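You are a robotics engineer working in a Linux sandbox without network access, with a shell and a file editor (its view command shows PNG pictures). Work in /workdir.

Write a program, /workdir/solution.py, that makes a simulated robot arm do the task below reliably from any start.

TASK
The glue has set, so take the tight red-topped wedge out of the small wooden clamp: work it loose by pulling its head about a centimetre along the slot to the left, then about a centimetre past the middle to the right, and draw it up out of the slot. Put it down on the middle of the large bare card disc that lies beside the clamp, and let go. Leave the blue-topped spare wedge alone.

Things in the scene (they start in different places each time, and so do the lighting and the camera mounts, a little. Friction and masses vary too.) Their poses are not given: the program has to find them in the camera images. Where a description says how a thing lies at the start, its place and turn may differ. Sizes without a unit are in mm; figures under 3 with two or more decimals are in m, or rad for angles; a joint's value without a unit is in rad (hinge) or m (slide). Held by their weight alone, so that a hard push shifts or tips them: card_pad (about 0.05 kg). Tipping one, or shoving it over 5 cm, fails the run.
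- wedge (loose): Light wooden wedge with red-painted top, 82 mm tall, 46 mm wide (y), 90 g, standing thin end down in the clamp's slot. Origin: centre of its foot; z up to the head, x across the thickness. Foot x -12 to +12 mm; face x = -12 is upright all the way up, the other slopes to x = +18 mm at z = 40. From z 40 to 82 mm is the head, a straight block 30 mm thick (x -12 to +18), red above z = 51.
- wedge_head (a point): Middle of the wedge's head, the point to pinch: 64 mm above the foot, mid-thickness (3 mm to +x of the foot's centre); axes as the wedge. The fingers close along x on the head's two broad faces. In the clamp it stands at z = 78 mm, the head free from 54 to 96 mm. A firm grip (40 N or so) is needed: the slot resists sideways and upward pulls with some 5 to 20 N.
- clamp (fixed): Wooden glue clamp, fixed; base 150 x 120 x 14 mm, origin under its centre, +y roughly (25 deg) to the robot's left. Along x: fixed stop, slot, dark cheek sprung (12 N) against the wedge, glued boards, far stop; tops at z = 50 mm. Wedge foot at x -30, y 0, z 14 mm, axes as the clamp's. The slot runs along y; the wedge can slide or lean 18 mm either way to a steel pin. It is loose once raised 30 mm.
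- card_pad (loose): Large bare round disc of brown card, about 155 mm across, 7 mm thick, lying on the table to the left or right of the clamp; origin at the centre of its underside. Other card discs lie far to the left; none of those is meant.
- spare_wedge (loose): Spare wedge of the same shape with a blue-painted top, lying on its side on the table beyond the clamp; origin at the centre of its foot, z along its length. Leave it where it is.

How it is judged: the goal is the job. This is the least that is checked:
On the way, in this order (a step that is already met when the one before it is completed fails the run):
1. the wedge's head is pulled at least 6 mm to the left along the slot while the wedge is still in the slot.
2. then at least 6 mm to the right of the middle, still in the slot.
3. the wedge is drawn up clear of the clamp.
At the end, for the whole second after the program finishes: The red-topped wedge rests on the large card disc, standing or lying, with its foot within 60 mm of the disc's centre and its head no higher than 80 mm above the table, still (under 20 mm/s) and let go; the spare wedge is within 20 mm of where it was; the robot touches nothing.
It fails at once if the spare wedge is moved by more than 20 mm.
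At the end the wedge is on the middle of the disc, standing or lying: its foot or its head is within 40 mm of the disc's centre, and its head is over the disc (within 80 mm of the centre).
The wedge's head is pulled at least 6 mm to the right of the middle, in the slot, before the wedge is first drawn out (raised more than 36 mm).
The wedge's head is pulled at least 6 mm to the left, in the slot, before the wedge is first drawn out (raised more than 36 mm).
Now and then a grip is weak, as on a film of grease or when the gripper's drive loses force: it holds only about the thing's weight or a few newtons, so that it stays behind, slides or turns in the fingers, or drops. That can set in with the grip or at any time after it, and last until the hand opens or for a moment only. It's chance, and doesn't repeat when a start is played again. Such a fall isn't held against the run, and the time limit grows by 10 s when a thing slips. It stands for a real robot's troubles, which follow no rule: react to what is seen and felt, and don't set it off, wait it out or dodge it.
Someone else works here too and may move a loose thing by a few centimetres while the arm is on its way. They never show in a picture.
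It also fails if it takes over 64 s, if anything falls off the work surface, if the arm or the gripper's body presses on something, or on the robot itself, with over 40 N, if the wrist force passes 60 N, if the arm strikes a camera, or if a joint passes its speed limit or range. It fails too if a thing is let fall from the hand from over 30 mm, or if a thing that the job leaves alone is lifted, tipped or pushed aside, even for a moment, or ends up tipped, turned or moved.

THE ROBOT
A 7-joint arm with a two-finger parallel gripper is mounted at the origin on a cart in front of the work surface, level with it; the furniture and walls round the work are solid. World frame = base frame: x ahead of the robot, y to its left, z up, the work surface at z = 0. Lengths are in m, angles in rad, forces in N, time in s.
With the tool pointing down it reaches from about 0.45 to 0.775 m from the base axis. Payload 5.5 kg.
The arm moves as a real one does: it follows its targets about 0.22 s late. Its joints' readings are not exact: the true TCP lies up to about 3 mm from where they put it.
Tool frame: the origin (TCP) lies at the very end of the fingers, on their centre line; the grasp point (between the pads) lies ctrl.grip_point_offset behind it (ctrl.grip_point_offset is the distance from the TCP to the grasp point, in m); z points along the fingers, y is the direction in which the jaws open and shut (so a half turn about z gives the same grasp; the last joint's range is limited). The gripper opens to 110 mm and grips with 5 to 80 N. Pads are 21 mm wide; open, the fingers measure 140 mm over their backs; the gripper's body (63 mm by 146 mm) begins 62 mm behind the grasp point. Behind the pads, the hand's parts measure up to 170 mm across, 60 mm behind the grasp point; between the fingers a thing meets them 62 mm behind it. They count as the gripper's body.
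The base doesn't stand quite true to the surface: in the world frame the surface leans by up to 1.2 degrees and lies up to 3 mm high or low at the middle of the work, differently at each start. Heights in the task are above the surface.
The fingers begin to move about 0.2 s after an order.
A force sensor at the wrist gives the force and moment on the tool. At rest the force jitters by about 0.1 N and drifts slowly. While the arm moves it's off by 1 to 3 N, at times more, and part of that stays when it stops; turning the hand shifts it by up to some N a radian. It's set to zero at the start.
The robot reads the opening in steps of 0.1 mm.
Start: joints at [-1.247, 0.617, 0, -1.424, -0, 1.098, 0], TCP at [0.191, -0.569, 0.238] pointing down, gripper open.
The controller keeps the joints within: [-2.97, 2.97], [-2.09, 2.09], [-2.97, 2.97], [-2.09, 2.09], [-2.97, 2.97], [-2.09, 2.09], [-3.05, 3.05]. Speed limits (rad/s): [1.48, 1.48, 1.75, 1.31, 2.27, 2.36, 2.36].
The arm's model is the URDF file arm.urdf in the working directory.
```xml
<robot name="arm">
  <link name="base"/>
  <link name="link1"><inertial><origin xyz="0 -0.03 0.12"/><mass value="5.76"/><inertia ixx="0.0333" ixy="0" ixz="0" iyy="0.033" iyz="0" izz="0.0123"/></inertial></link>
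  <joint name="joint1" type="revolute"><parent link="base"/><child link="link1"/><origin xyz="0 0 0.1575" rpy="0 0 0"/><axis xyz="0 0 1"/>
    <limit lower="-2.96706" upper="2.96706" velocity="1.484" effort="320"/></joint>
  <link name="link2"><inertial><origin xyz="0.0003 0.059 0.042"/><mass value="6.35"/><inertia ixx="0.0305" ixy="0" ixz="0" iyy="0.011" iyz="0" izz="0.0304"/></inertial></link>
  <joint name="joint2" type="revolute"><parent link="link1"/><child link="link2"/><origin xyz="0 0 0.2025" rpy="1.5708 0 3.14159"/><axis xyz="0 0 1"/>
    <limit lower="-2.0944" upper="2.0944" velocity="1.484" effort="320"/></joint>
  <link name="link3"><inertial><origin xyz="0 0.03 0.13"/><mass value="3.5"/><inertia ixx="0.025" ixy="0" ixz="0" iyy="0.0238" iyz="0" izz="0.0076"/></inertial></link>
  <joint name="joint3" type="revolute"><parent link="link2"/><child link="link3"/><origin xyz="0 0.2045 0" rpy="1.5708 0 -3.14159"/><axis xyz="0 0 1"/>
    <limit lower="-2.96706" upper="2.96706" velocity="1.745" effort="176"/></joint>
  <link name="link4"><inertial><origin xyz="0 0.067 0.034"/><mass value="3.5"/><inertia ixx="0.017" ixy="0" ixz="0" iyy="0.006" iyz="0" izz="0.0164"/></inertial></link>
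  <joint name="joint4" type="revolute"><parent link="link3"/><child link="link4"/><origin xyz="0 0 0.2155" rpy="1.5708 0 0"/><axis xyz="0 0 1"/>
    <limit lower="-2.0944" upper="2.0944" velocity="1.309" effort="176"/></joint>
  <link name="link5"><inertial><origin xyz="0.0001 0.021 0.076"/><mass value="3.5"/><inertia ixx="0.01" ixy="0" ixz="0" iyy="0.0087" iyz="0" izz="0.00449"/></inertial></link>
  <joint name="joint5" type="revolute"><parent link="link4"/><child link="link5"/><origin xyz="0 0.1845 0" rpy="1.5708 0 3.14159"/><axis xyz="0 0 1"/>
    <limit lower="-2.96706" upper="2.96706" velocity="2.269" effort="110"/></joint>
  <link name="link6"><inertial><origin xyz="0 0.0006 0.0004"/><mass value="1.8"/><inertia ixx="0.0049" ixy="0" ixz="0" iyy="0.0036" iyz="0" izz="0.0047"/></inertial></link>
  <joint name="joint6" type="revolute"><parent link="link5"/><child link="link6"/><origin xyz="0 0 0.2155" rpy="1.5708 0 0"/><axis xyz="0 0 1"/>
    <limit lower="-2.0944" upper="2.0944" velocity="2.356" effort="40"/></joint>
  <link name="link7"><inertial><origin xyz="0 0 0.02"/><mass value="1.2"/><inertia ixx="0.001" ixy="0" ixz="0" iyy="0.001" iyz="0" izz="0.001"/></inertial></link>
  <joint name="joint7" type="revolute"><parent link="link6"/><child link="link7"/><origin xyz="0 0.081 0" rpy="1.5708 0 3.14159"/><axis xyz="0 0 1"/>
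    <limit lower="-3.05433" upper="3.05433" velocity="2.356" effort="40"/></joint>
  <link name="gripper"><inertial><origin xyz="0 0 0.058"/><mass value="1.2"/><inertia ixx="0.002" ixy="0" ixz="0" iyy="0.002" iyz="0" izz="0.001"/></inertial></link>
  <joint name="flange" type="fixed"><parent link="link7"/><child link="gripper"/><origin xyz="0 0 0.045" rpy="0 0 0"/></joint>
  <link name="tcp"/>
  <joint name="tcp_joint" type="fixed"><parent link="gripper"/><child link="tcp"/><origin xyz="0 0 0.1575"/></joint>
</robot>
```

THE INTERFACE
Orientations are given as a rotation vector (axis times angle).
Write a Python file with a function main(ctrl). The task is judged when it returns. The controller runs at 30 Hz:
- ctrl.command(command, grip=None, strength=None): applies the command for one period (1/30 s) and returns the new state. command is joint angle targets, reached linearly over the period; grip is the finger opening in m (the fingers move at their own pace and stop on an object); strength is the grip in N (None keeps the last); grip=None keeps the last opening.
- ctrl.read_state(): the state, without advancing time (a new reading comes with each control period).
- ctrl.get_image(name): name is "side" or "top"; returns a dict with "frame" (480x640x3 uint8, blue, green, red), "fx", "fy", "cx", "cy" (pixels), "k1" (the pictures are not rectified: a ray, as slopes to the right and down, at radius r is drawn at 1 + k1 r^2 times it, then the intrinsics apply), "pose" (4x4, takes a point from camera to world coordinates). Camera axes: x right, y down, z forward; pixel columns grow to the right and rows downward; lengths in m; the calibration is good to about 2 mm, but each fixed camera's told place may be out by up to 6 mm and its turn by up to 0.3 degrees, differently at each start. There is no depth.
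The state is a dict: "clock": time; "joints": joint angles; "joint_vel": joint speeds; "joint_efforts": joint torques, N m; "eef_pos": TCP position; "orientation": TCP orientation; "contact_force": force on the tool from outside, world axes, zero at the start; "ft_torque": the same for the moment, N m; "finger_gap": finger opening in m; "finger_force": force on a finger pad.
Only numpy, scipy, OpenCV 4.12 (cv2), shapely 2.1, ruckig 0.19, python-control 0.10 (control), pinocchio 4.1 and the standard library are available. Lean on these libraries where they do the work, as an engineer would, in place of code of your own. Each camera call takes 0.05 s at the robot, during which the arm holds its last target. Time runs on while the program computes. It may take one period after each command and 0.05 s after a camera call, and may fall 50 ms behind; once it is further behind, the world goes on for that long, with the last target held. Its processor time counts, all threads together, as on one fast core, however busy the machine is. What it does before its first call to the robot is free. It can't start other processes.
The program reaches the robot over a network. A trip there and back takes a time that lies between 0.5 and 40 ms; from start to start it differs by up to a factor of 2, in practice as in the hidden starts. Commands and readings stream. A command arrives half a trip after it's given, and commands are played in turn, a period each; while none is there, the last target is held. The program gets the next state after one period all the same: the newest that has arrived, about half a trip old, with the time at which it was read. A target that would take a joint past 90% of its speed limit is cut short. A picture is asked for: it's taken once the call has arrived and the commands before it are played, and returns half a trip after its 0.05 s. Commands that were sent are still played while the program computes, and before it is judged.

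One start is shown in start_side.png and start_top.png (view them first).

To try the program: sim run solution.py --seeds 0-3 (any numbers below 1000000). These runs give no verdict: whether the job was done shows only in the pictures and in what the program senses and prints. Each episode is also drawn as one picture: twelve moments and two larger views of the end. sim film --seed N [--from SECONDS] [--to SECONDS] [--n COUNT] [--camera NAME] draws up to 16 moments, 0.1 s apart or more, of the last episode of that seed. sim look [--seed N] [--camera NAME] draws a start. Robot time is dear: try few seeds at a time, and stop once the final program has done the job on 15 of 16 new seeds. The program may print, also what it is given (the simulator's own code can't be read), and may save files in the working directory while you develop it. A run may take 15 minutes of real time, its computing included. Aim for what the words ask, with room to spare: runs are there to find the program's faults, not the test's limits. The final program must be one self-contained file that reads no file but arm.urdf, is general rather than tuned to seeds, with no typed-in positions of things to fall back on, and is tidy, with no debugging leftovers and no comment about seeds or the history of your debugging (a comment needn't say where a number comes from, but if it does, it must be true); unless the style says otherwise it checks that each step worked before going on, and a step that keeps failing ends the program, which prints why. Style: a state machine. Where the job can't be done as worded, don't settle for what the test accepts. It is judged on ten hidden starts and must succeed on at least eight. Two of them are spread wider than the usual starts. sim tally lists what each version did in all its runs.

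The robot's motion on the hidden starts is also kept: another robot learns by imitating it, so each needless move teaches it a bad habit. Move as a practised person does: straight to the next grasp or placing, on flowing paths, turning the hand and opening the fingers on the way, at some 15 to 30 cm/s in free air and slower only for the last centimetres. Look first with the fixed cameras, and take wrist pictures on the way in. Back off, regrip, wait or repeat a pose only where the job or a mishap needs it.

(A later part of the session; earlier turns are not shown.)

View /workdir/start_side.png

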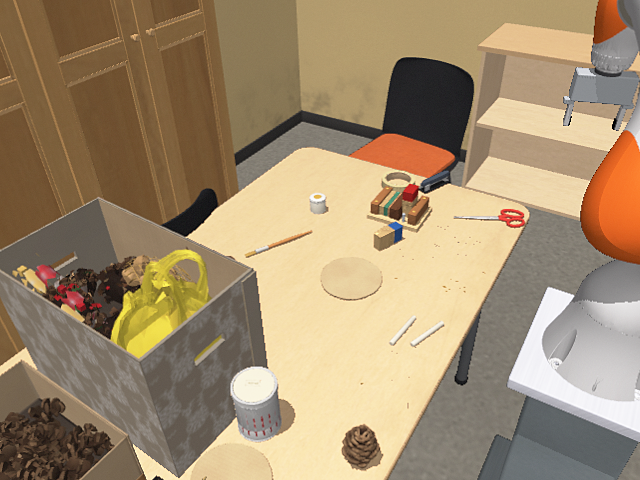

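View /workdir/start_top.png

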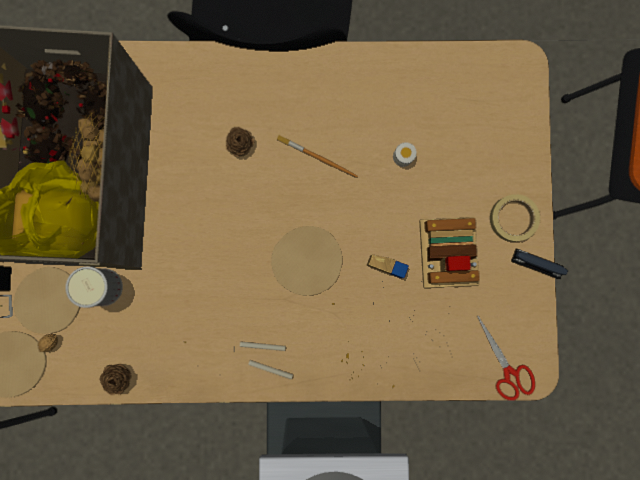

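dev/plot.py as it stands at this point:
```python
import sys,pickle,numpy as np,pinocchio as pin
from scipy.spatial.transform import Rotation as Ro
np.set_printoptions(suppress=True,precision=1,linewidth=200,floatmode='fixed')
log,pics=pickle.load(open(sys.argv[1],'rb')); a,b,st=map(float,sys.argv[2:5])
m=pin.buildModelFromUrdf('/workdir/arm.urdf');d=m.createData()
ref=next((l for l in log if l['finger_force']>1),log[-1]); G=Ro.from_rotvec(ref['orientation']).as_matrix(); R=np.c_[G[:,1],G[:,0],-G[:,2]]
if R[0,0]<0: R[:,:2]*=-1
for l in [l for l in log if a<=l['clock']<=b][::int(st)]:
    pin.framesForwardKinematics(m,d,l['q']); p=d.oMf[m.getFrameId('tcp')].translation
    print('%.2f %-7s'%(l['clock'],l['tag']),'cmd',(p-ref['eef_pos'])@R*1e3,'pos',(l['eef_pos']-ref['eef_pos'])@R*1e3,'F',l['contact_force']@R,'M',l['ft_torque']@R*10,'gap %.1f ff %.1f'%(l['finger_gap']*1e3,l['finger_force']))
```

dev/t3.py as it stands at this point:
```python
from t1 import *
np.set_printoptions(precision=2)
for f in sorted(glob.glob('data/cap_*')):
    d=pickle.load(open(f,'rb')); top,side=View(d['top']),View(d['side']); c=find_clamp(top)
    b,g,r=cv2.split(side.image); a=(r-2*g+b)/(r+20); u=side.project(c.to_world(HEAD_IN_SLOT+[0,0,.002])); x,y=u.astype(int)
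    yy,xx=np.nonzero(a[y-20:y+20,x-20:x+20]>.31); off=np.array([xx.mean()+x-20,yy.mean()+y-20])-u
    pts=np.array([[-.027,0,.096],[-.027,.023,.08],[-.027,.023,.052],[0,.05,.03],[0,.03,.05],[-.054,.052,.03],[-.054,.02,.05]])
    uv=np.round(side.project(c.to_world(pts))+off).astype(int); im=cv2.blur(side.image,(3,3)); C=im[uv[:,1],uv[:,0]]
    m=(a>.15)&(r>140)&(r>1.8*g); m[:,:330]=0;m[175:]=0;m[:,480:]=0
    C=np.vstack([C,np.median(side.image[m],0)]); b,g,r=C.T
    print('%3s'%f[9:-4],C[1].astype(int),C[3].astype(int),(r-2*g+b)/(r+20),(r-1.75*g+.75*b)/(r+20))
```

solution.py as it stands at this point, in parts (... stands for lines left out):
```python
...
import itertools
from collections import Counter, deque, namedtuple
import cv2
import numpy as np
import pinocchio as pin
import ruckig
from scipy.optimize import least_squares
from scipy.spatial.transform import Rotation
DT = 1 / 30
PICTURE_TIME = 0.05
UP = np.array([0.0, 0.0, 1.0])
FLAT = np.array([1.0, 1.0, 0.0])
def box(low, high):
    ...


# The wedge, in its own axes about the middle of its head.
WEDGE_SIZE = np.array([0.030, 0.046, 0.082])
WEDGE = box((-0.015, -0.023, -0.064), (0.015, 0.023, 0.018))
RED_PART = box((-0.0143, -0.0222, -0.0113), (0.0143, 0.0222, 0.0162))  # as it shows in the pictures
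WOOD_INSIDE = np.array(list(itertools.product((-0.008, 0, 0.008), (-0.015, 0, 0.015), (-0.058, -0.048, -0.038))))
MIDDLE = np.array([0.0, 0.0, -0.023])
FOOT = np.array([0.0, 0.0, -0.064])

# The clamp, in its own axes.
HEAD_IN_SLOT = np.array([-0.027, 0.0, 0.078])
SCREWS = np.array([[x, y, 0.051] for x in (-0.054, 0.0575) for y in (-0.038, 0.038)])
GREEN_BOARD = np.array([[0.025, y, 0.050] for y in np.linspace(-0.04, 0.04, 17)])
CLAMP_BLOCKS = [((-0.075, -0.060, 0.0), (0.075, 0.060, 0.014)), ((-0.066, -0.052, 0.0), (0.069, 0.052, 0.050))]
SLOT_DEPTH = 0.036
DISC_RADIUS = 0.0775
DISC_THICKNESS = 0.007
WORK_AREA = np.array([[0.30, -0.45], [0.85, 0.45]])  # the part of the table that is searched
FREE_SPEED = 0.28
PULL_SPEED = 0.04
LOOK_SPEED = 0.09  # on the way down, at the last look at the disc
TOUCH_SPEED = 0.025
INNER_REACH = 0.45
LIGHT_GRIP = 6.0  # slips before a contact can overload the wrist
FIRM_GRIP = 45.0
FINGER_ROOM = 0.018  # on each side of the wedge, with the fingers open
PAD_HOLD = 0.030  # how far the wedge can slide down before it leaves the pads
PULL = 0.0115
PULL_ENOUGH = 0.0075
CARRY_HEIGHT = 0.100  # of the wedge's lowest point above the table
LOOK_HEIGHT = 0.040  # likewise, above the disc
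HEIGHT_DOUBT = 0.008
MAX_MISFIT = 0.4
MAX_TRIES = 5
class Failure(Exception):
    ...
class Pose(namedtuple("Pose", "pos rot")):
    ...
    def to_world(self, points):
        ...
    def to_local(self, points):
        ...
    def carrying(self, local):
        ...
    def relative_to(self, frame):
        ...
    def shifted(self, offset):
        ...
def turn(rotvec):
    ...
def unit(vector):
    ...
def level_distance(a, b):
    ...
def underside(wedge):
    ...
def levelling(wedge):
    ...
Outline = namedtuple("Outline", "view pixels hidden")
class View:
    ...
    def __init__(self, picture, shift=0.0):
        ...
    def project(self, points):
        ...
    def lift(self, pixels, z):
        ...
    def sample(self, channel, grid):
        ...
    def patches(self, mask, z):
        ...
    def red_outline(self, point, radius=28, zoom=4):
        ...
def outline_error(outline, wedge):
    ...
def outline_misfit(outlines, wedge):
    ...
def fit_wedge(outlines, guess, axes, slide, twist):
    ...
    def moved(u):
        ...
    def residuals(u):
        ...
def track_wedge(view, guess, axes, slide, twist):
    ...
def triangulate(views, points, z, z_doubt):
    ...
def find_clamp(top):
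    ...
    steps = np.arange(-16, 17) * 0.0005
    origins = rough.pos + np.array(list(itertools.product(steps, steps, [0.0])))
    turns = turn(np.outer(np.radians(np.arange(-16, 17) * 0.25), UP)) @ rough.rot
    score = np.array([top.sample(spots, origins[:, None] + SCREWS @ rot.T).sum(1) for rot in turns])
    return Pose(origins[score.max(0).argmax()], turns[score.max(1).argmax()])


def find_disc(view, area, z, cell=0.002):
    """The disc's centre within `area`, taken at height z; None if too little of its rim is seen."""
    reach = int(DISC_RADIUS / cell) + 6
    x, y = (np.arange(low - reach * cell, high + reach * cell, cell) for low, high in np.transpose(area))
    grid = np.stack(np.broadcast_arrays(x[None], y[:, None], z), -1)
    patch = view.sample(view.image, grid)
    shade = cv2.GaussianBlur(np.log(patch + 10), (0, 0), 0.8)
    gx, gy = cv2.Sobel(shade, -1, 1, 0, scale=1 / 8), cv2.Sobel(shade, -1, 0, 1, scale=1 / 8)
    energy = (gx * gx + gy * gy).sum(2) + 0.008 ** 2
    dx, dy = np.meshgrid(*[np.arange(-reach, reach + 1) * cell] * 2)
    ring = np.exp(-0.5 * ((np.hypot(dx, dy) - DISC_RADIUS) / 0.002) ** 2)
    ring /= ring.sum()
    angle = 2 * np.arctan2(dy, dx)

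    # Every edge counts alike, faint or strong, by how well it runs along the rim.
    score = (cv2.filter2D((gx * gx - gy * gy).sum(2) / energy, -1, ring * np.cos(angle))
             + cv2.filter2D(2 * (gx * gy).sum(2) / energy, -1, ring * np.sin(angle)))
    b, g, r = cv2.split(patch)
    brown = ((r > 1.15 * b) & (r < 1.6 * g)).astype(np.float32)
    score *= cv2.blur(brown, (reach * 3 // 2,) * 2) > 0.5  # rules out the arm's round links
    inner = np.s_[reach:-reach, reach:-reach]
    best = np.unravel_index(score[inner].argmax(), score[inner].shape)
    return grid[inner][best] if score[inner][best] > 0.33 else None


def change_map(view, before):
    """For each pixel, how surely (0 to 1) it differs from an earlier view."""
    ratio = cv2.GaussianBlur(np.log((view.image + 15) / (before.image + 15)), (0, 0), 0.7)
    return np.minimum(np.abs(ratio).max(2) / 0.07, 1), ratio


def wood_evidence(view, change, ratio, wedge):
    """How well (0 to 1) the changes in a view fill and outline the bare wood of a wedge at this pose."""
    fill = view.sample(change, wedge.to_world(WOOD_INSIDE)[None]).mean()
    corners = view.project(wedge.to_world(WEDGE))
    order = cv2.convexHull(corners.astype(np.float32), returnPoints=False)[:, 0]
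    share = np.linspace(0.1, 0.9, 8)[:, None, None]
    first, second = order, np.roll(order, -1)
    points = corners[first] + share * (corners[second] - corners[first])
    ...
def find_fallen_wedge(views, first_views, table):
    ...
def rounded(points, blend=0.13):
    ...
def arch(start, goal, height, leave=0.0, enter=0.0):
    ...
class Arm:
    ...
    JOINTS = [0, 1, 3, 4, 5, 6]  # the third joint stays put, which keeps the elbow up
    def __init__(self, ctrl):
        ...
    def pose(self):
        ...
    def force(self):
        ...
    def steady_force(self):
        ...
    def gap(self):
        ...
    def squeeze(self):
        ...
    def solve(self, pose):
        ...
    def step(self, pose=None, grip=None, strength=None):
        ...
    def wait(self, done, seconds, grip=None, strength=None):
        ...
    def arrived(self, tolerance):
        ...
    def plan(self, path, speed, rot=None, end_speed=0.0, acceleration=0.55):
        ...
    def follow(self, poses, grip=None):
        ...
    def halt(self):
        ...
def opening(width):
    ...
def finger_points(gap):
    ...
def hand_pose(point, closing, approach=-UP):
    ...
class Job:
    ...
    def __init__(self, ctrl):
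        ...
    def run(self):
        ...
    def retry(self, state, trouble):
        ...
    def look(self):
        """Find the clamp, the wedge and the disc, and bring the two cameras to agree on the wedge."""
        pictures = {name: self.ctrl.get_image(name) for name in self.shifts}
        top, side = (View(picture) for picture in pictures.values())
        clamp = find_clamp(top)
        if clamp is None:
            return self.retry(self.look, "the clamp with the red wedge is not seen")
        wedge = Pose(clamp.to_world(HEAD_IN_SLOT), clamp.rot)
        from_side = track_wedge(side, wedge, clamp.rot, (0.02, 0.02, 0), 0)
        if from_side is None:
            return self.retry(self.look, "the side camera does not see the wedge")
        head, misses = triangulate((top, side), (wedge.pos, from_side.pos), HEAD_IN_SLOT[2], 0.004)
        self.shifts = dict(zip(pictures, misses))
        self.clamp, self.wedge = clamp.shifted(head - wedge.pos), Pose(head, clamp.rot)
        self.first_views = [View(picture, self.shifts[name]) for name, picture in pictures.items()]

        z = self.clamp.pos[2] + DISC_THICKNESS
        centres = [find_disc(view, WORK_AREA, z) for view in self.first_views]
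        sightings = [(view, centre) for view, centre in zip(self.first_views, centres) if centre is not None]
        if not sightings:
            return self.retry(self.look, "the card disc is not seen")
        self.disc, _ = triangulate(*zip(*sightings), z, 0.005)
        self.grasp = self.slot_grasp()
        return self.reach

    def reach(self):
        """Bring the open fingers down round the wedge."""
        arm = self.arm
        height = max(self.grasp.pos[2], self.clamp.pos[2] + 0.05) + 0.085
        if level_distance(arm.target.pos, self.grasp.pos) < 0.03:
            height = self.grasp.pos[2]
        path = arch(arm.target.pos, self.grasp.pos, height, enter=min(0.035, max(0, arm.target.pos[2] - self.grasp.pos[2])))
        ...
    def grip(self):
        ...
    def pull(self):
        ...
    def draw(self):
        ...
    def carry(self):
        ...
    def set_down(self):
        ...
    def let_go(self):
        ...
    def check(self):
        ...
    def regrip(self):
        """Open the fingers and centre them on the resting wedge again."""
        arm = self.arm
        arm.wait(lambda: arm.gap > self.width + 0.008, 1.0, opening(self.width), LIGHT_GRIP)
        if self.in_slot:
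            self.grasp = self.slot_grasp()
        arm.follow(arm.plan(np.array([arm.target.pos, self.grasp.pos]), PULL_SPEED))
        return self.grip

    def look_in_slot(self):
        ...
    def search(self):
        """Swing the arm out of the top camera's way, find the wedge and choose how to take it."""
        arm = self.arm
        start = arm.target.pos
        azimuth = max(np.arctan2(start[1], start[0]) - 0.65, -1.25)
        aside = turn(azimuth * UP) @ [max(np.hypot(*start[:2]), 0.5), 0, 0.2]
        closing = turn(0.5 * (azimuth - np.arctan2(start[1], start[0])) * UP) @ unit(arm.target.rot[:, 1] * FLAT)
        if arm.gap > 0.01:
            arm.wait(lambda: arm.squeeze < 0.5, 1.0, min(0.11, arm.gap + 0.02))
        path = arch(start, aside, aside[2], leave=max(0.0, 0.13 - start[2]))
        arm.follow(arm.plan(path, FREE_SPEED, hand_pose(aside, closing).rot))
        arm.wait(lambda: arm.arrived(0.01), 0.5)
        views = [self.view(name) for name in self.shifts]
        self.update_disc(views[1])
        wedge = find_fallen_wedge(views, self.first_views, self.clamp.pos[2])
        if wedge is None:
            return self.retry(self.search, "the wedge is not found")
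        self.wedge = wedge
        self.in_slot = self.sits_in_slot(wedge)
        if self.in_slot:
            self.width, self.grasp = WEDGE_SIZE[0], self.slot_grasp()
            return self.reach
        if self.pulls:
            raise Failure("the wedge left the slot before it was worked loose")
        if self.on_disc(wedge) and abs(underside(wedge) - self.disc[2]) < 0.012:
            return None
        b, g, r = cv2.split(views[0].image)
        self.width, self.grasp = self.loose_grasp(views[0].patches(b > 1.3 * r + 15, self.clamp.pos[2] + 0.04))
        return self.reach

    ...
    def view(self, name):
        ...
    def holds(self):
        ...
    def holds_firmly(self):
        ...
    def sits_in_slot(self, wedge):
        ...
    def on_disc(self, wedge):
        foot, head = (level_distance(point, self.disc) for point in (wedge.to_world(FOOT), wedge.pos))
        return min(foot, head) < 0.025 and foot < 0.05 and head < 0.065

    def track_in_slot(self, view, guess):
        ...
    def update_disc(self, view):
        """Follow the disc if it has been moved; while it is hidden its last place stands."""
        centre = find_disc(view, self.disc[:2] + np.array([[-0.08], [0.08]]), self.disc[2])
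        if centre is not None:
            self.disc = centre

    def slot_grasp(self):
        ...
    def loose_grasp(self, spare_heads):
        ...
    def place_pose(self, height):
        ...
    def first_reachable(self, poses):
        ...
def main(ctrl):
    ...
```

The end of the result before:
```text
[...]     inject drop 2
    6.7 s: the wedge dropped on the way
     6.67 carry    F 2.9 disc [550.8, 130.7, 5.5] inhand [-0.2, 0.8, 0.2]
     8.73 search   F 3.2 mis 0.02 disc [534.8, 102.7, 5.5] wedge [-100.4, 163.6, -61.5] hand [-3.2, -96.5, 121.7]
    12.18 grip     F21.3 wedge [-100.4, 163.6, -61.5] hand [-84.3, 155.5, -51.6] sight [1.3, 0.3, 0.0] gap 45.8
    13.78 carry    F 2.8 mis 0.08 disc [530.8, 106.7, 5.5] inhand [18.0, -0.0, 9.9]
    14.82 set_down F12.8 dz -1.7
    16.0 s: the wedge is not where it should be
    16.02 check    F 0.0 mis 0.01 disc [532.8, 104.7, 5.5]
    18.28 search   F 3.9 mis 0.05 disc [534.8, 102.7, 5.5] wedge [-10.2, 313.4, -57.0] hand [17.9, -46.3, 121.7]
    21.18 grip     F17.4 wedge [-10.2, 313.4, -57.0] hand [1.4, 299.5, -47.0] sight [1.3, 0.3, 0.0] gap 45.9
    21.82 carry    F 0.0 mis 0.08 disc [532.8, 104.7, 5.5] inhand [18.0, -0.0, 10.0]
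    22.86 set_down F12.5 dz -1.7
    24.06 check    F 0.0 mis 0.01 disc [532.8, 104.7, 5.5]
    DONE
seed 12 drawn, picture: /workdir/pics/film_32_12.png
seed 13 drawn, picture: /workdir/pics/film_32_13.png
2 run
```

```bash
cd /workdir; python3 -c "
import pickle,cv2,numpy as np
import solution as S
log,p=pickle.load(open('data/drop_12.pkl','rb'))
I=[]
for x in p[:2]:
    v=S.View(x); c=S.find_disc(v,S.WORK_AREA,.007); print(c); im=x['frame'].copy(); a=np.linspace(0,6.28,30)
    for u in v.project(c+.0775*np.c_[np.cos(a),np.sin(a),0*a]): cv2.circle(im,tuple(map(int,u)),1,(255,0,0),-1)
    I.append(im)
cv2.imwrite('pics/z.png',np.hstack(I))"
```

View /workdir/pics/z.png

```text
[0.618 0.29  0.007]
[ 0.648 -0.416  0.007]
```

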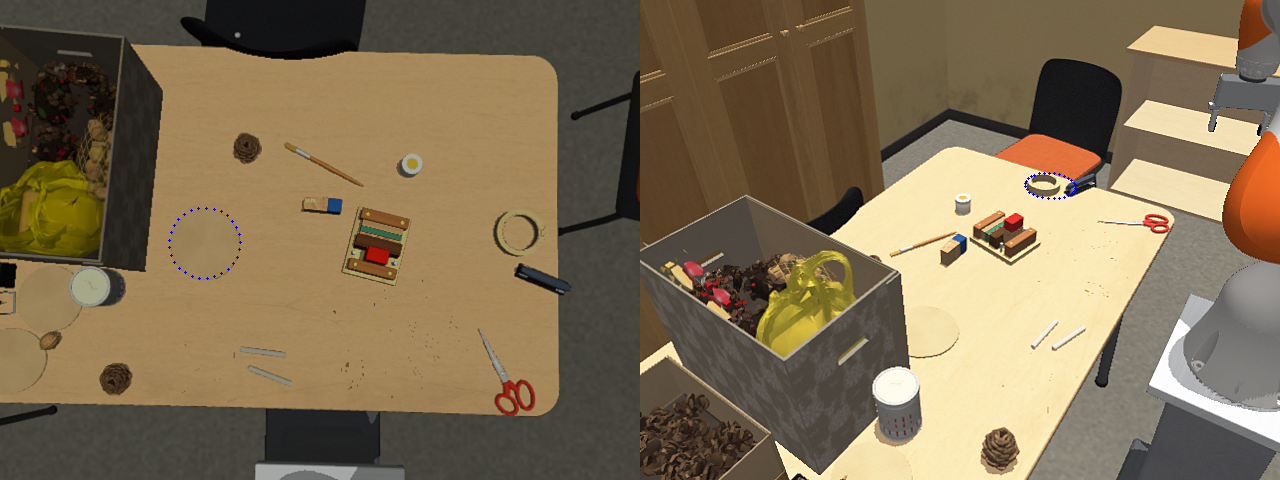

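```bash
cd /workdir; cat > dev/t5.py <<'E'
import sys,glob,pickle; sys.path.insert(0,'.')
from solution import *
def smap(view, area, z, mode, cell=0.002):
    reach = int(DISC_RADIUS / cell) + 10
    x, y = (np.arange(low - reach * cell, high + reach * cell, cell) for low, high in np.transpose(area))
    grid = np.stack(np.broadcast_arrays(x[None], y[:, None], z), -1)
    patch = view.sample(view.image, grid)
    shade = cv2.GaussianBlur(np.log(patch + 10), (0, 0), 0.8)
    gx, gy = cv2.Sobel(shade, -1, 1, 0, scale=1 / 8), cv2.Sobel(shade, -1, 0, 1, scale=1 / 8)
    e=(gx * gx + gy * gy).sum(2)
    energy = e + 0.008 ** 2
    if mode>=1: energy = e + 0.008**2 + cv2.GaussianBlur(e,(0,0),4)*(0 if mode==1 else .3)
    b, g, r = cv2.split(patch)
    brown = ((r > 1.2 * b) & (r < 1.45 * g)).astype(np.float32)
    w=cv2.erode(brown,np.ones((3,3))) if mode>=1 else 1
    dx, dy = np.meshgrid(*[np.arange(-reach, reach + 1) * cell] * 2)
    rad=np.hypot(dx,dy)
    ring = np.exp(-0.5 * ((rad - DISC_RADIUS) / 0.002) ** 2); ring /= ring.sum()
    if mode>=3:
        inn=np.exp(-0.5 * ((rad - DISC_RADIUS+.014) / 0.003) ** 2); ring=ring-inn/inn.sum()*(.5 if mode==3 else 1)
    angle = 2 * np.arctan2(dy, dx)
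    A,B=w*(gx * gx - gy * gy).sum(2) / energy,w*2 * (gx * gy).sum(2) / energy
    score = (cv2.filter2D(A, -1, ring * np.cos(angle)) + cv2.filter2D(B, -1, ring * np.sin(angle)))
    if mode==0: score *= cv2.blur(brown, (reach * 3 // 2,) * 2) > 0.5
    inner = np.s_[reach:-reach, reach:-reach]
    return grid[inner],score[inner]
R={}
for f in sorted(glob.glob('data/cap_*')+glob.glob('data/run_*')+glob.glob('data/drop_*')):
    d=pickle.load(open(f,'rb'))
    pics=[dict(d[n],name=n,tag='look') for n in('top','side')] if isinstance(d,dict) else d[1][:9]
    c=find_disc(View(pics[0]),WORK_AREA,.007)
    for p in pics:
        v=View(p); row=[]
        for mode in range(5):
            g,s=smap(v,WORK_AREA,.007,mode); near=np.linalg.norm(g-c,axis=2)<.05; k=np.where(near,s,-1).argmax(); t=g.reshape(-1,3)[k]
            dd=np.linalg.norm(g-t,axis=2); row.append((s.ravel()[k],s[dd>.02].max(),s[(dd>.02)&(dd<.1)].max()))
        R.setdefault((p['name'],p['tag']),[]).append((f,row))
np.set_printoptions(precision=2,suppress=True,linewidth=200)
for k,v in R.items():
    a=np.array([r for _,r in v]); print(k,len(v)); print('  true min',a[:,:,0].min(0),'med',np.median(a[:,:,0],0),'false max',a[:,:,1].max(0),'local false',a[:,:,2].max(0),'ratio',(a[:,:,0]/a[:,:,2]).min(0),v[a[:,3,0].argmin()][0])
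E
python3 dev/t5.py
```

```text
('top', 'look') 30
  true min [0.45 0.45 0.38 0.38 0.38] med [0.56 0.56 0.47 0.48 0.48] false max [0.41 0.4  0.28 0.23 0.26] local false [0.26 0.26 0.19 0.14 0.15] ratio [2.8  2.8  3.15 3.52 2.85] data/cap_3.pkl
('side', 'look') 30
  true min [0.44 0.43 0.35 0.34 0.34] med [0.69 0.69 0.57 0.56 0.56] false max [0.54 0.47 0.32 0.3  0.36] local false [0.37 0.37 0.21 0.14 0.15] ratio [1.88 1.88 2.64 3.11 2.87] data/drop_12.pkl
('side', 'grip') 15
  true min [0.38 0.37 0.3  0.3  0.3 ] med [0.67 0.67 0.55 0.54 0.54] false max [0.54 0.53 0.37 0.34 0.36] local false [0.36 0.33 0.23 0.23 0.23] ratio [1.26 1.61 1.76 1.7  1.56] data/run_6.pkl
('side', 'pull') 28
  true min [0.29 0.34 0.28 0.28 0.28] med [0.67 0.67 0.55 0.55 0.54] false max [0.55 0.54 0.38 0.36 0.37] local false [0.37 0.33 0.23 0.24 0.24] ratio [1.24 1.55 1.59 1.59 1.58] data/run_6.pkl
('top', 'search') 2
  true min [0.53 0.53 0.45 0.46 0.46] med [0.55 0.55 0.47 0.48 0.48] false max [0.4  0.34 0.26 0.23 0.23] local false [0.2  0.18 0.15 0.13 0.13] ratio [2.88 3.09 3.29 3.73 3.56] data/drop_13.pkl
('side', 'search') 2
  true min [0.44 0.43 0.34 0.34 0.33] med [0.57 0.56 0.47 0.47 0.47] false max [0.47 0.44 0.27 0.24 0.24] local false [0.22 0.21 0.13 0.08 0.09] ratio [2.   2.33 3.02 4.16 4.06] data/drop_12.pkl
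('side', 'carry') 14
  true min [0.42 0.42 0.32 0.32 0.31] med [0.58 0.58 0.45 0.44 0.46] false max [0.56 0.5  0.38 0.36 0.34] local false [0.5  0.5  0.38 0.36 0.34] ratio [1.1  1.1  1.15 1.16 1.27] data/drop_12.pkl
('side', 'set_down') 10
  true min [0.43 0.42 0.32 0.32 0.29] med [0.53 0.58 0.44 0.43 0.42] false max [0.56 0.51 0.36 0.33 0.34] local false [0.43 0.43 0.31 0.3  0.3 ] ratio [1.16 1.3  1.38 1.37 1.2 ] data/drop_12.pkl
('side', 'check') 12
  true min [0.51 0.56 0.38 0.37 0.32] med [0.55 0.6  0.44 0.43 0.45] false max [0.57 0.57 0.44 0.41 0.39] local false [0.57 0.57 0.44 0.41 0.39] ratio [0.89 0.99 1.02 1.09 1.17] data/run_4.pkl
```

```bash
cd /workdir; sed -n '1,/^R={}/p' dev/t5.py > dev/t5b.py; cat >> dev/t5b.py <<'E'
T=[]
for f,tag in (('run_4','check'),('run_6','pull'),('run_6','carry'),('run_8','carry'),('run_7','set_down'),('run_1','carry'),('drop_12','pull'),('run_11','check')):
    pics=pickle.load(open(f'data/{f}.pkl','rb'))[1]; c=find_disc(View(pics[0]),WORK_AREA,.007); p=[p for p in pics if p['tag']==tag][-1]; v=View(p)
    g,s=smap(v,c[:2]+np.array([[-.14],[.14]]),.007,3)
    T.append(np.vstack([cv2.resize(im,(420,420)) for im in (v.sample(v.image,g).astype(np.uint8),cv2.applyColorMap(np.clip(s*450,0,255).astype(np.uint8),2))]))
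cv2.imwrite('pics/z.png',np.vstack([np.hstack(T[:4]),np.hstack(T[4:])]))
E
python3 dev/t5b.py
```

View /workdir/pics/z.png

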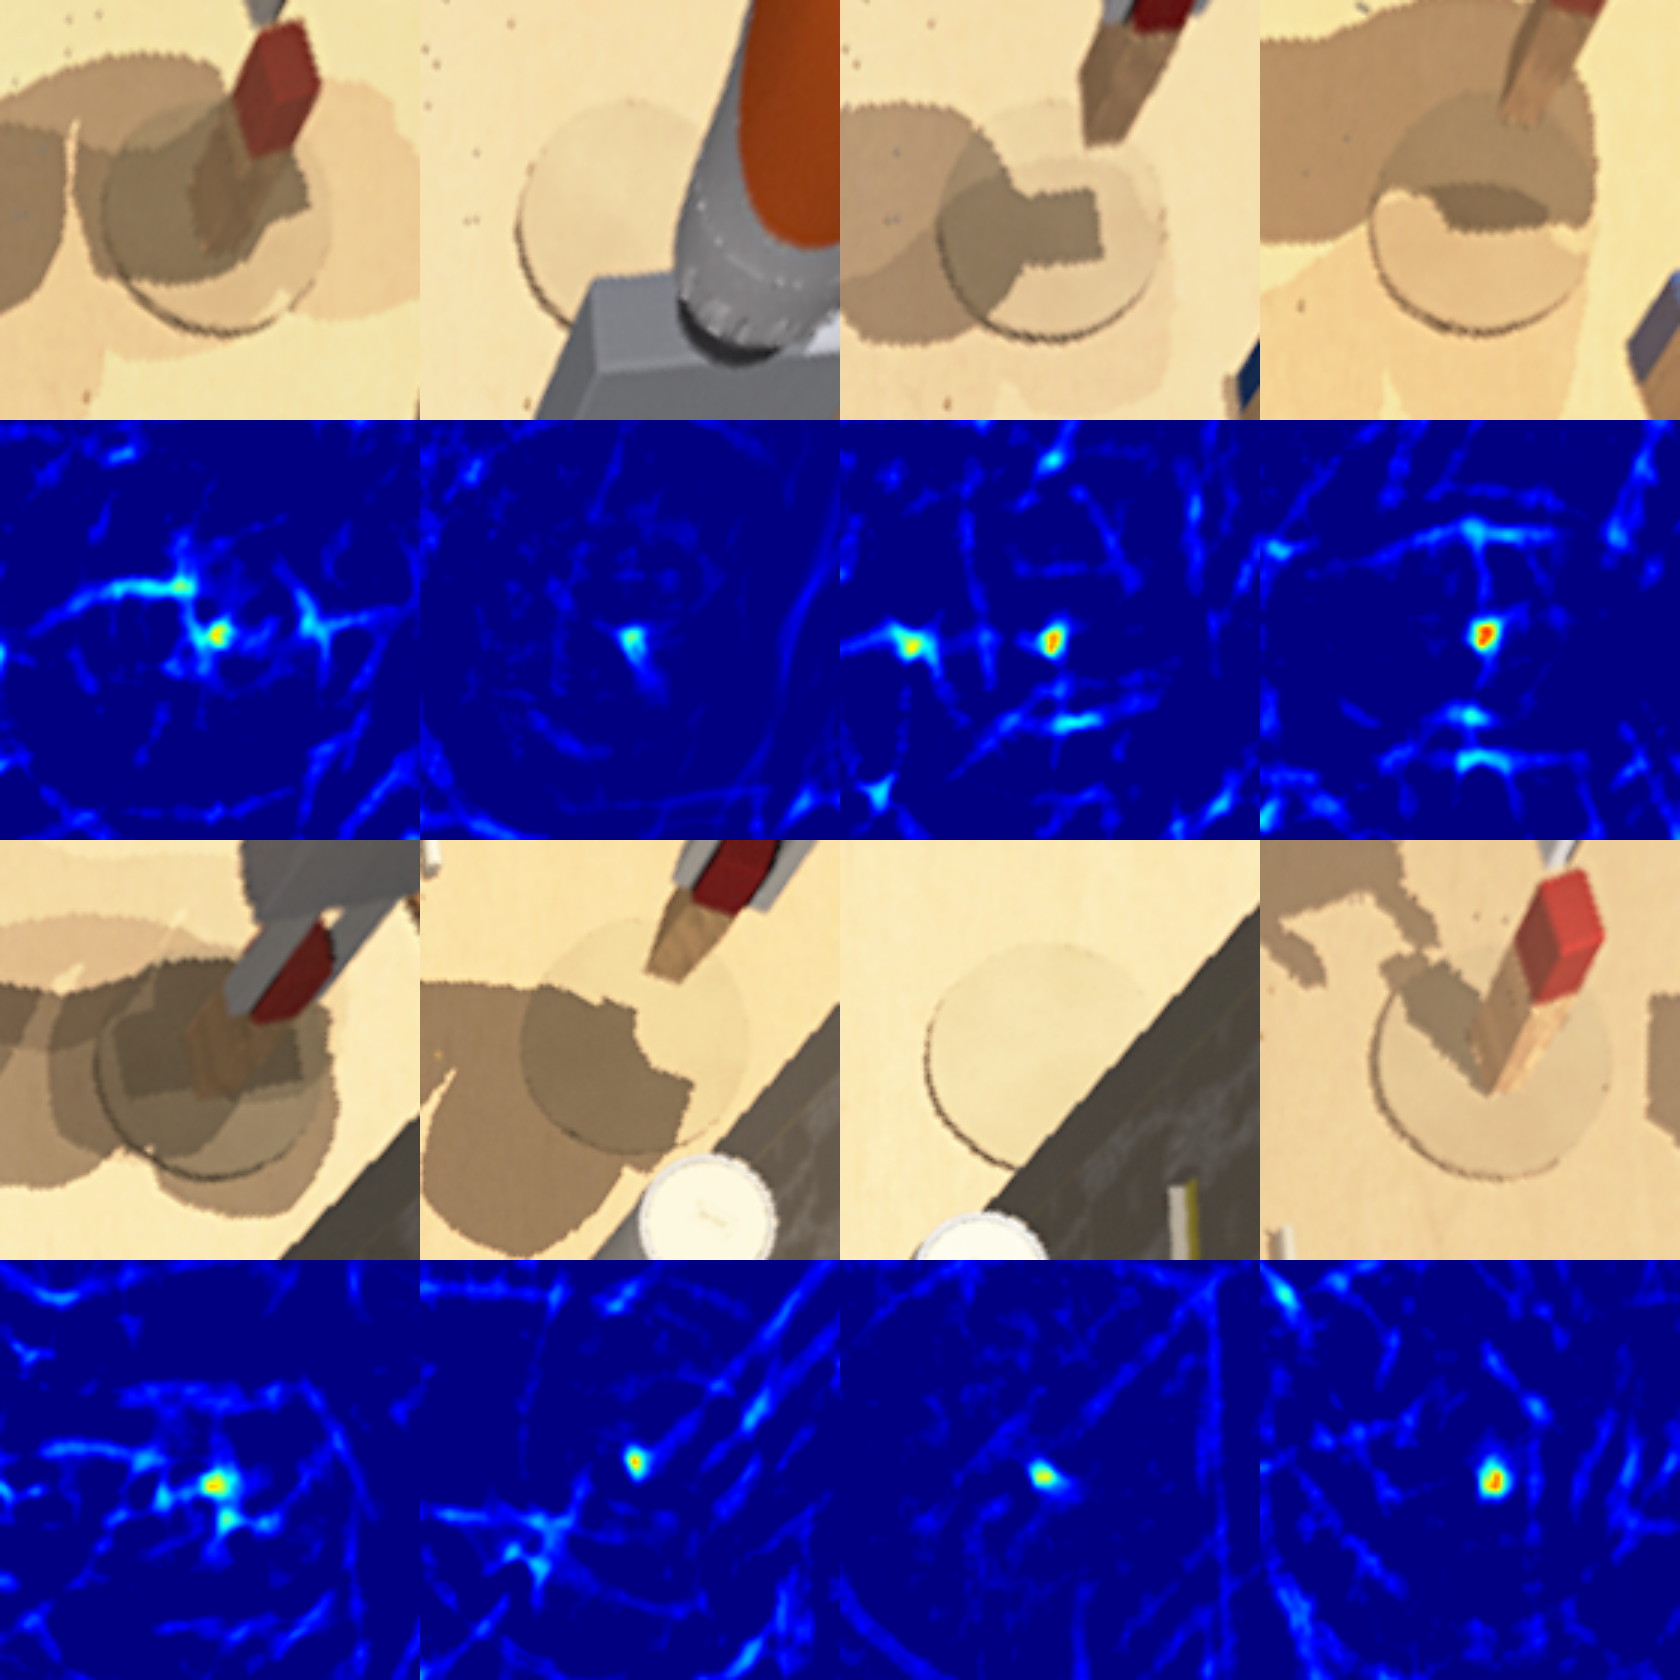

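```bash
cd /workdir; python3 - <<'E'
s=open('dev/t5.py').read()
a=s.index("    if mode>=1: energy"); b=s.index("    dx, dy")
s=s[:a]+'''    energy = e + 0.008**2 + cv2.GaussianBlur(e,(0,0),4)*(.3,.3,.3,.1,0)[mode]
    b, g, r = cv2.split(patch)
    brown = ((r > 1.2 * b) & (r < 1.45 * g)).astype(np.float32)
    w=cv2.erode(brown,np.ones((3,3)))
    st=cv2.morphologyEx(cv2.morphologyEx(shade[...,1],cv2.MORPH_CLOSE,np.ones((7,7))),cv2.MORPH_GRADIENT,np.ones((7,7)))
    w=w/(1+(st/(9,.2,.14,.2,.2)[mode])**4)
'''+s[b:]
s=s.replace("if mode>=3:","if 1:").replace("(.5 if mode==3 else 1)",".5").replace("if mode==0: score","if 0: score").replace("d[1][:9]","d[1][:5 if 'drop_12' in f else 9]")
open('dev/t5.py','w').write(s)
E
python3 dev/t5.py
```

```text
('top', 'look') 30
  true min [0.38 0.38 0.38 0.42 0.46] med [0.48 0.47 0.47 0.52 0.56] false max [0.23 0.17 0.17 0.2  0.23] local false [0.14 0.12 0.11 0.13 0.14] ratio [3.52 3.54 3.54 3.6  3.38] data/cap_3.pkl
('side', 'look') 30
  true min [0.34 0.33 0.33 0.37 0.41] med [0.56 0.56 0.55 0.62 0.66] false max [0.3  0.21 0.2  0.25 0.3 ] local false [0.14 0.14 0.14 0.16 0.21] ratio [3.11 2.78 2.85 2.76 2.63] data/drop_12.pkl
('side', 'grip') 15
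  true min [0.3  0.29 0.28 0.32 0.35] med [0.54 0.54 0.54 0.59 0.62] false max [0.34 0.23 0.22 0.26 0.28] local false [0.23 0.11 0.11 0.12 0.16] ratio [1.7  3.21 3.33 3.14 3.21] data/run_6.pkl
('side', 'pull') 28
  true min [0.28 0.27 0.26 0.3  0.32] med [0.55 0.54 0.54 0.6  0.63] false max [0.36 0.25 0.25 0.28 0.3 ] local false [0.24 0.1  0.09 0.11 0.15] ratio [1.59 3.16 3.26 3.05 3.02] data/run_6.pkl
('top', 'search') 1
  true min [0.46 0.46 0.46 0.5  0.53] med [0.46 0.46 0.46 0.5  0.53] false max [0.22 0.15 0.15 0.17 0.2 ] local false [0.12 0.11 0.1  0.12 0.13] ratio [3.96 4.11 4.51 4.11 4.08] data/drop_13.pkl
('side', 'search') 1
  true min [0.6  0.6  0.59 0.65 0.68] med [0.6  0.6  0.59 0.65 0.68] false max [0.23 0.16 0.14 0.18 0.2 ] local false [0.08 0.08 0.08 0.09 0.1 ] ratio [7.36 7.45 7.43 7.65 7.08] data/drop_13.pkl
('side', 'carry') 13
  true min [0.39 0.28 0.24 0.33 0.4 ] med [0.45 0.41 0.38 0.47 0.53] false max [0.36 0.21 0.2  0.25 0.31] local false [0.36 0.19 0.16 0.21 0.23] ratio [1.16 2.13 2.17 2.23 2.25] data/run_7.pkl
('side', 'set_down') 9
  true min [0.34 0.23 0.21 0.27 0.33] med [0.44 0.37 0.33 0.42 0.48] false max [0.33 0.23 0.23 0.26 0.31] local false [0.3  0.22 0.17 0.25 0.28] ratio [1.37 1.46 1.69 1.56 1.71] data/run_7.pkl
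('side', 'check') 12
  true min [0.37 0.25 0.22 0.29 0.34] med [0.43 0.4  0.37 0.46 0.52] false max [0.41 0.22 0.2  0.25 0.3 ] local false [0.41 0.19 0.19 0.21 0.23] ratio [1.09 2.   1.89 2.1  1.75] data/run_7.pkl
```

```bash
cd /workdir; python3 - <<'E'
s=open('solution.py').read()
def rep(a,b):
    global s
    assert s.count(a)>=1,a
    s=s.replace(a,b)
def between(a,b,new):
    global s
    i=s.index(a); j=s.index(b,i); s=s[:i]+new+s[j:]
between("def find_disc","def change_map",'''def find_disc(view, area, z, cell=0.002):
    """The disc's centre within `area`, taken at height z; None if too little of its rim is seen."""
    margin = int(DISC_RADIUS / cell) + 6
    x, y = (np.arange(low - margin * cell, high + margin * cell, cell) for low, high in np.transpose(area))
    grid = np.stack(np.broadcast_arrays(x[None], y[:, None], z), -1)
    patch = view.sample(view.image, grid)
    shade = cv2.GaussianBlur(np.log(patch + 10), (0, 0), 0.8)
    gx, gy = cv2.Sobel(shade, -1, 1, 0, scale=1 / 8), cv2.Sobel(shade, -1, 0, 1, scale=1 / 8)

    # The rim is a faint step or a thin dark line with brown on both sides. That sets it apart
    # from the arm's round links and from their round shadows, which are strong steps.
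    b, g, r = cv2.split(patch)
    brown = cv2.erode(((r > 1.2 * b) & (r < 1.45 * g)).astype(np.float32), np.ones((3, 3)))
    window = np.ones((7, 7))
    step = cv2.morphologyEx(cv2.morphologyEx(shade[..., 1], cv2.MORPH_CLOSE, window), cv2.MORPH_GRADIENT, window)
    weight = brown / (1 + (step / 0.2) ** 4) / ((gx * gx + gy * gy).sum(2) + 0.008 ** 2)

    # Edges score by how well they run along a ring of the disc's size; like edges inside count against.
    dx, dy = np.meshgrid(*[np.arange(-margin, margin + 1) * cell] * 2)
    rim, inside = (np.exp(-0.5 * ((np.hypot(dx, dy) - radius) / width) ** 2)
                   for radius, width in ((DISC_RADIUS, 0.002), (DISC_RADIUS - 0.014, 0.003)))
    ring, angle = rim / rim.sum() - 0.5 * inside / inside.sum(), 2 * np.arctan2(dy, dx)
    score = (cv2.filter2D(weight * (gx * gx - gy * gy).sum(2), -1, ring * np.cos(angle))
             + cv2.filter2D(weight * 2 * (gx * gy).sum(2), -1, ring * np.sin(angle)))
    inner = np.s_[margin:-margin, margin:-margin]
    best = np.unravel_index(score[inner].argmax(), score[inner].shape)
    return grid[inner][best] if score[inner][best] > 0.3 else None


def around(point, distance):
    return point[:2] + np.array([[-distance], [distance]])


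''')
between("        z = self.clamp.pos[2] + DISC_THICKNESS","        self.grasp = self.slot_grasp()\n        return self.reach",'''        z = self.clamp.pos[2] + DISC_THICKNESS
        area, sightings = WORK_AREA, []
        for view in self.first_views:
            centre = find_disc(view, area, z)
            if centre is not None:
                sightings.append((view, centre))
                area = around(centre, 0.02)
        if not sightings:
            return self.retry(self.look, "the card disc is not seen")
        self.disc, _ = triangulate(*zip(*sightings), z, 0.005)
''')
rep("self.disc[:2] + np.array([[-0.08], [0.08]])","around(self.disc, 0.065)")
rep("        self.update_disc(views[1])\n","        for view in reversed(views):\n            self.update_disc(view)\n")
rep("MIDDLE = np.array([0.0, 0.0, -0.023])","MIDDLE = np.array([0.0, 0.0, -0.021])  # where it balances")
rep("min(foot, head) < 0.025 and foot < 0.05 and head < 0.065","min(foot, head) < 0.033 and foot < 0.055 and head < 0.07")
open('solution.py','w').write(s)
E
cat > dev/t6.py <<'E'
import sys,glob,pickle,time; sys.path.insert(0,'.')
from solution import *
class Fake:
    grip_point_offset=.0125
    def __init__(s,log,pics): s.p=pics; s.l=log
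    def read_state(s): return s.l[0]
    def get_image(s,n): return s.p[n=='side']
def tile(v,c,w,R=42,Z=3,extra=None):
    x,y=np.round(v.project(c)).astype(int); im=cv2.resize(cv2.getRectSubPix(v.image,(2*R+1,)*2,(int(x),int(y))).astype(np.uint8),None,fx=Z,fy=Z,interpolation=cv2.INTER_CUBIC)
    f=lambda p:np.round((p-[x-R,y-R]+.5)*Z).astype(np.int32)
    if w is not None:
        cv2.polylines(im,[cv2.convexHull(f(v.project(w.to_world(WEDGE))))],True,(0,200,0)); cv2.polylines(im,[cv2.convexHull(f(v.project(w.to_world(RED_PART))))],True,(255,200,0))
    if extra is not None:
        for p in f(v.project(extra)): cv2.circle(im,tuple(map(int,p)),1,(255,0,255),-1)
    return im
T=[]
for f in sys.argv[1:]:
    log,pics=pickle.load(open(f,'rb')); j=Job(Fake(log,pics)); j.look(); S=[p for p in pics if p['tag']=='search']
    for k in range(0,len(S)-1,2):
        V=[View(p,j.shifts[p['name']]) for p in S[k:k+2]]; t=time.process_time(); w=find_fallen_wedge(V,j.first_views,j.clamp.pos[2]); t=time.process_time()-t; ex=None
        if w is not None:
            j.wedge=w; c=w.to_world(MIDDLE); b,g,r=cv2.split(V[0].image)
            try: wd,h=j.loose_grasp(V[0].patches(b>1.3*r+15,.04)); ex=h.to_world(finger_points(opening(wd)))
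            except Failure as e: print(e)
            print(f,k//2,(w.pos*1e3).round(),'under %.0f'%((underside(w)-j.clamp.pos[2])*1e3),'up',w.rot[2].round(2),'t %.2f'%t)
        else: c=j.disc; print(f,k//2,None)
        im=np.vstack([tile(v,c,w,extra=ex if v is V[0] else None) for v in V]); cv2.putText(im,f[5:-4]+' %d'%(k//2),(3,15),0,.5,(0,0,0)); T.append(im)
while len(T)%7: T.append(T[0]*0)
cv2.imwrite('pics/z.png',np.vstack([np.hstack(T[i:i+7]) for i in range(0,len(T),7)]))
E
python3 dev/t6.py data/drop_12.pkl data/drop_13.pkl;  python3 dev/plot.py data/drop_12.pkl 41.8 42.6 2
```

View /workdir/pics/z.png

```text
data/drop_12.pkl 0 [415. 151.  12.] under -4 up [ 1.  0. -0.] t 0.29
data/drop_12.pkl 1 [519. 167.  14.] under -2 up [-1. -0. -0.] t 0.25
data/drop_12.pkl 2 [574. 113.  14.] under -2 up [-1. -0.  0.] t 0.24
data/drop_12.pkl 3 [595. 114.  14.] under -15 up [ 0.48  0.88 -0.02] t 0.25
data/drop_12.pkl 4 [592. 123.  13.] under -3 up [-1.  0. -0.] t 0.21
data/drop_12.pkl 5 [513. 182.  14.] under -2 up [-1.  0. -0.] t 0.28
data/drop_13.pkl 0 [407.  -1.  17.] under 1 up [-1.  0. -0.] t 0.53
data/drop_13.pkl 1 [522. 131.  21.] under 6 up [ 1.  0. -0.] t 0.28
41.82 reach   cmd [-63.0 182.0 -10.1] pos [-63.6 160.6  33.4] F [0.4 1.7 0.2] M [-4.0 -4.8 -0.4] gap 66.0 ff 0.0
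41.88 reach   cmd [-63.0 182.0 -20.2] pos [-63.1 169.4  20.6] F [ 0.9  2.7 -0.6] M [-4.5 -4.9 -0.3] gap 66.0 ff 0.0
41.95 reach   cmd [-63.0 182.0 -27.9] pos [-62.9 174.9   7.9] F [ 0.4  0.9 -0.8] M [-4.9 -4.9 -0.2] gap 66.0 ff 0.0
42.02 reach   cmd [-63.0 182.0 -33.2] pos [-62.8 178.1  -3.7] F [-0.9  0.2 -0.3] M [-5.4 -5.2 -0.0] gap 66.0 ff 0.0
42.08 reach   cmd [-63.0 182.0 -36.1] pos [-62.8 179.9 -13.8] F [-0.0  0.5 -1.8] M [-5.6 -5.1 -0.0] gap 66.0 ff 0.0
42.15 reach   cmd [-63.0 182.0 -36.9] pos [-62.9 180.9 -21.8] F [ 0.8 -7.2 36.7] M [-2.1  5.3  2.2] gap 65.9 ff 23.8
42.22 reach   cmd [-63.0 182.0 -21.8] pos [-62.0 181.4 -26.6] F [ 4.3 -7.7 39.6] M [3.8 4.1 0.9] gap 47.6 ff 19.6
42.28 reach   cmd [-63.0 182.0 -21.8] pos [-62.2 181.7 -27.8] F [ 1.0 -1.9 27.3] M [ 8.1  5.7 -0.0] gap 42.0 ff 12.8
42.35 reach   cmd [-63.0 182.0 -21.8] pos [-62.5 182.2 -26.0] F [ 0.3  0.3 27.4] M [ 9.5  4.8 -0.6] gap 50.1 ff 11.9
42.42 search  cmd [-63.0 182.0 -21.8] pos [-62.2 182.2 -24.0] F [ 3.1 -1.3 17.8] M [ 0.8 -5.2 -1.2] gap 61.4 ff 8.1
42.48 search  cmd [-63.0 182.0 -21.8] pos [-62.5 182.1 -23.2] F [0.1 0.2 3.5] M [-3.5 -5.2 -0.4] gap 64.8 ff 1.6
42.55 search  cmd [-63.0 182.0 -21.8] pos [-62.8 182.1 -22.7] F [-1.1  0.1  0.5] M [-5.4 -5.0  0.2] gap 65.7 ff 0.0
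```

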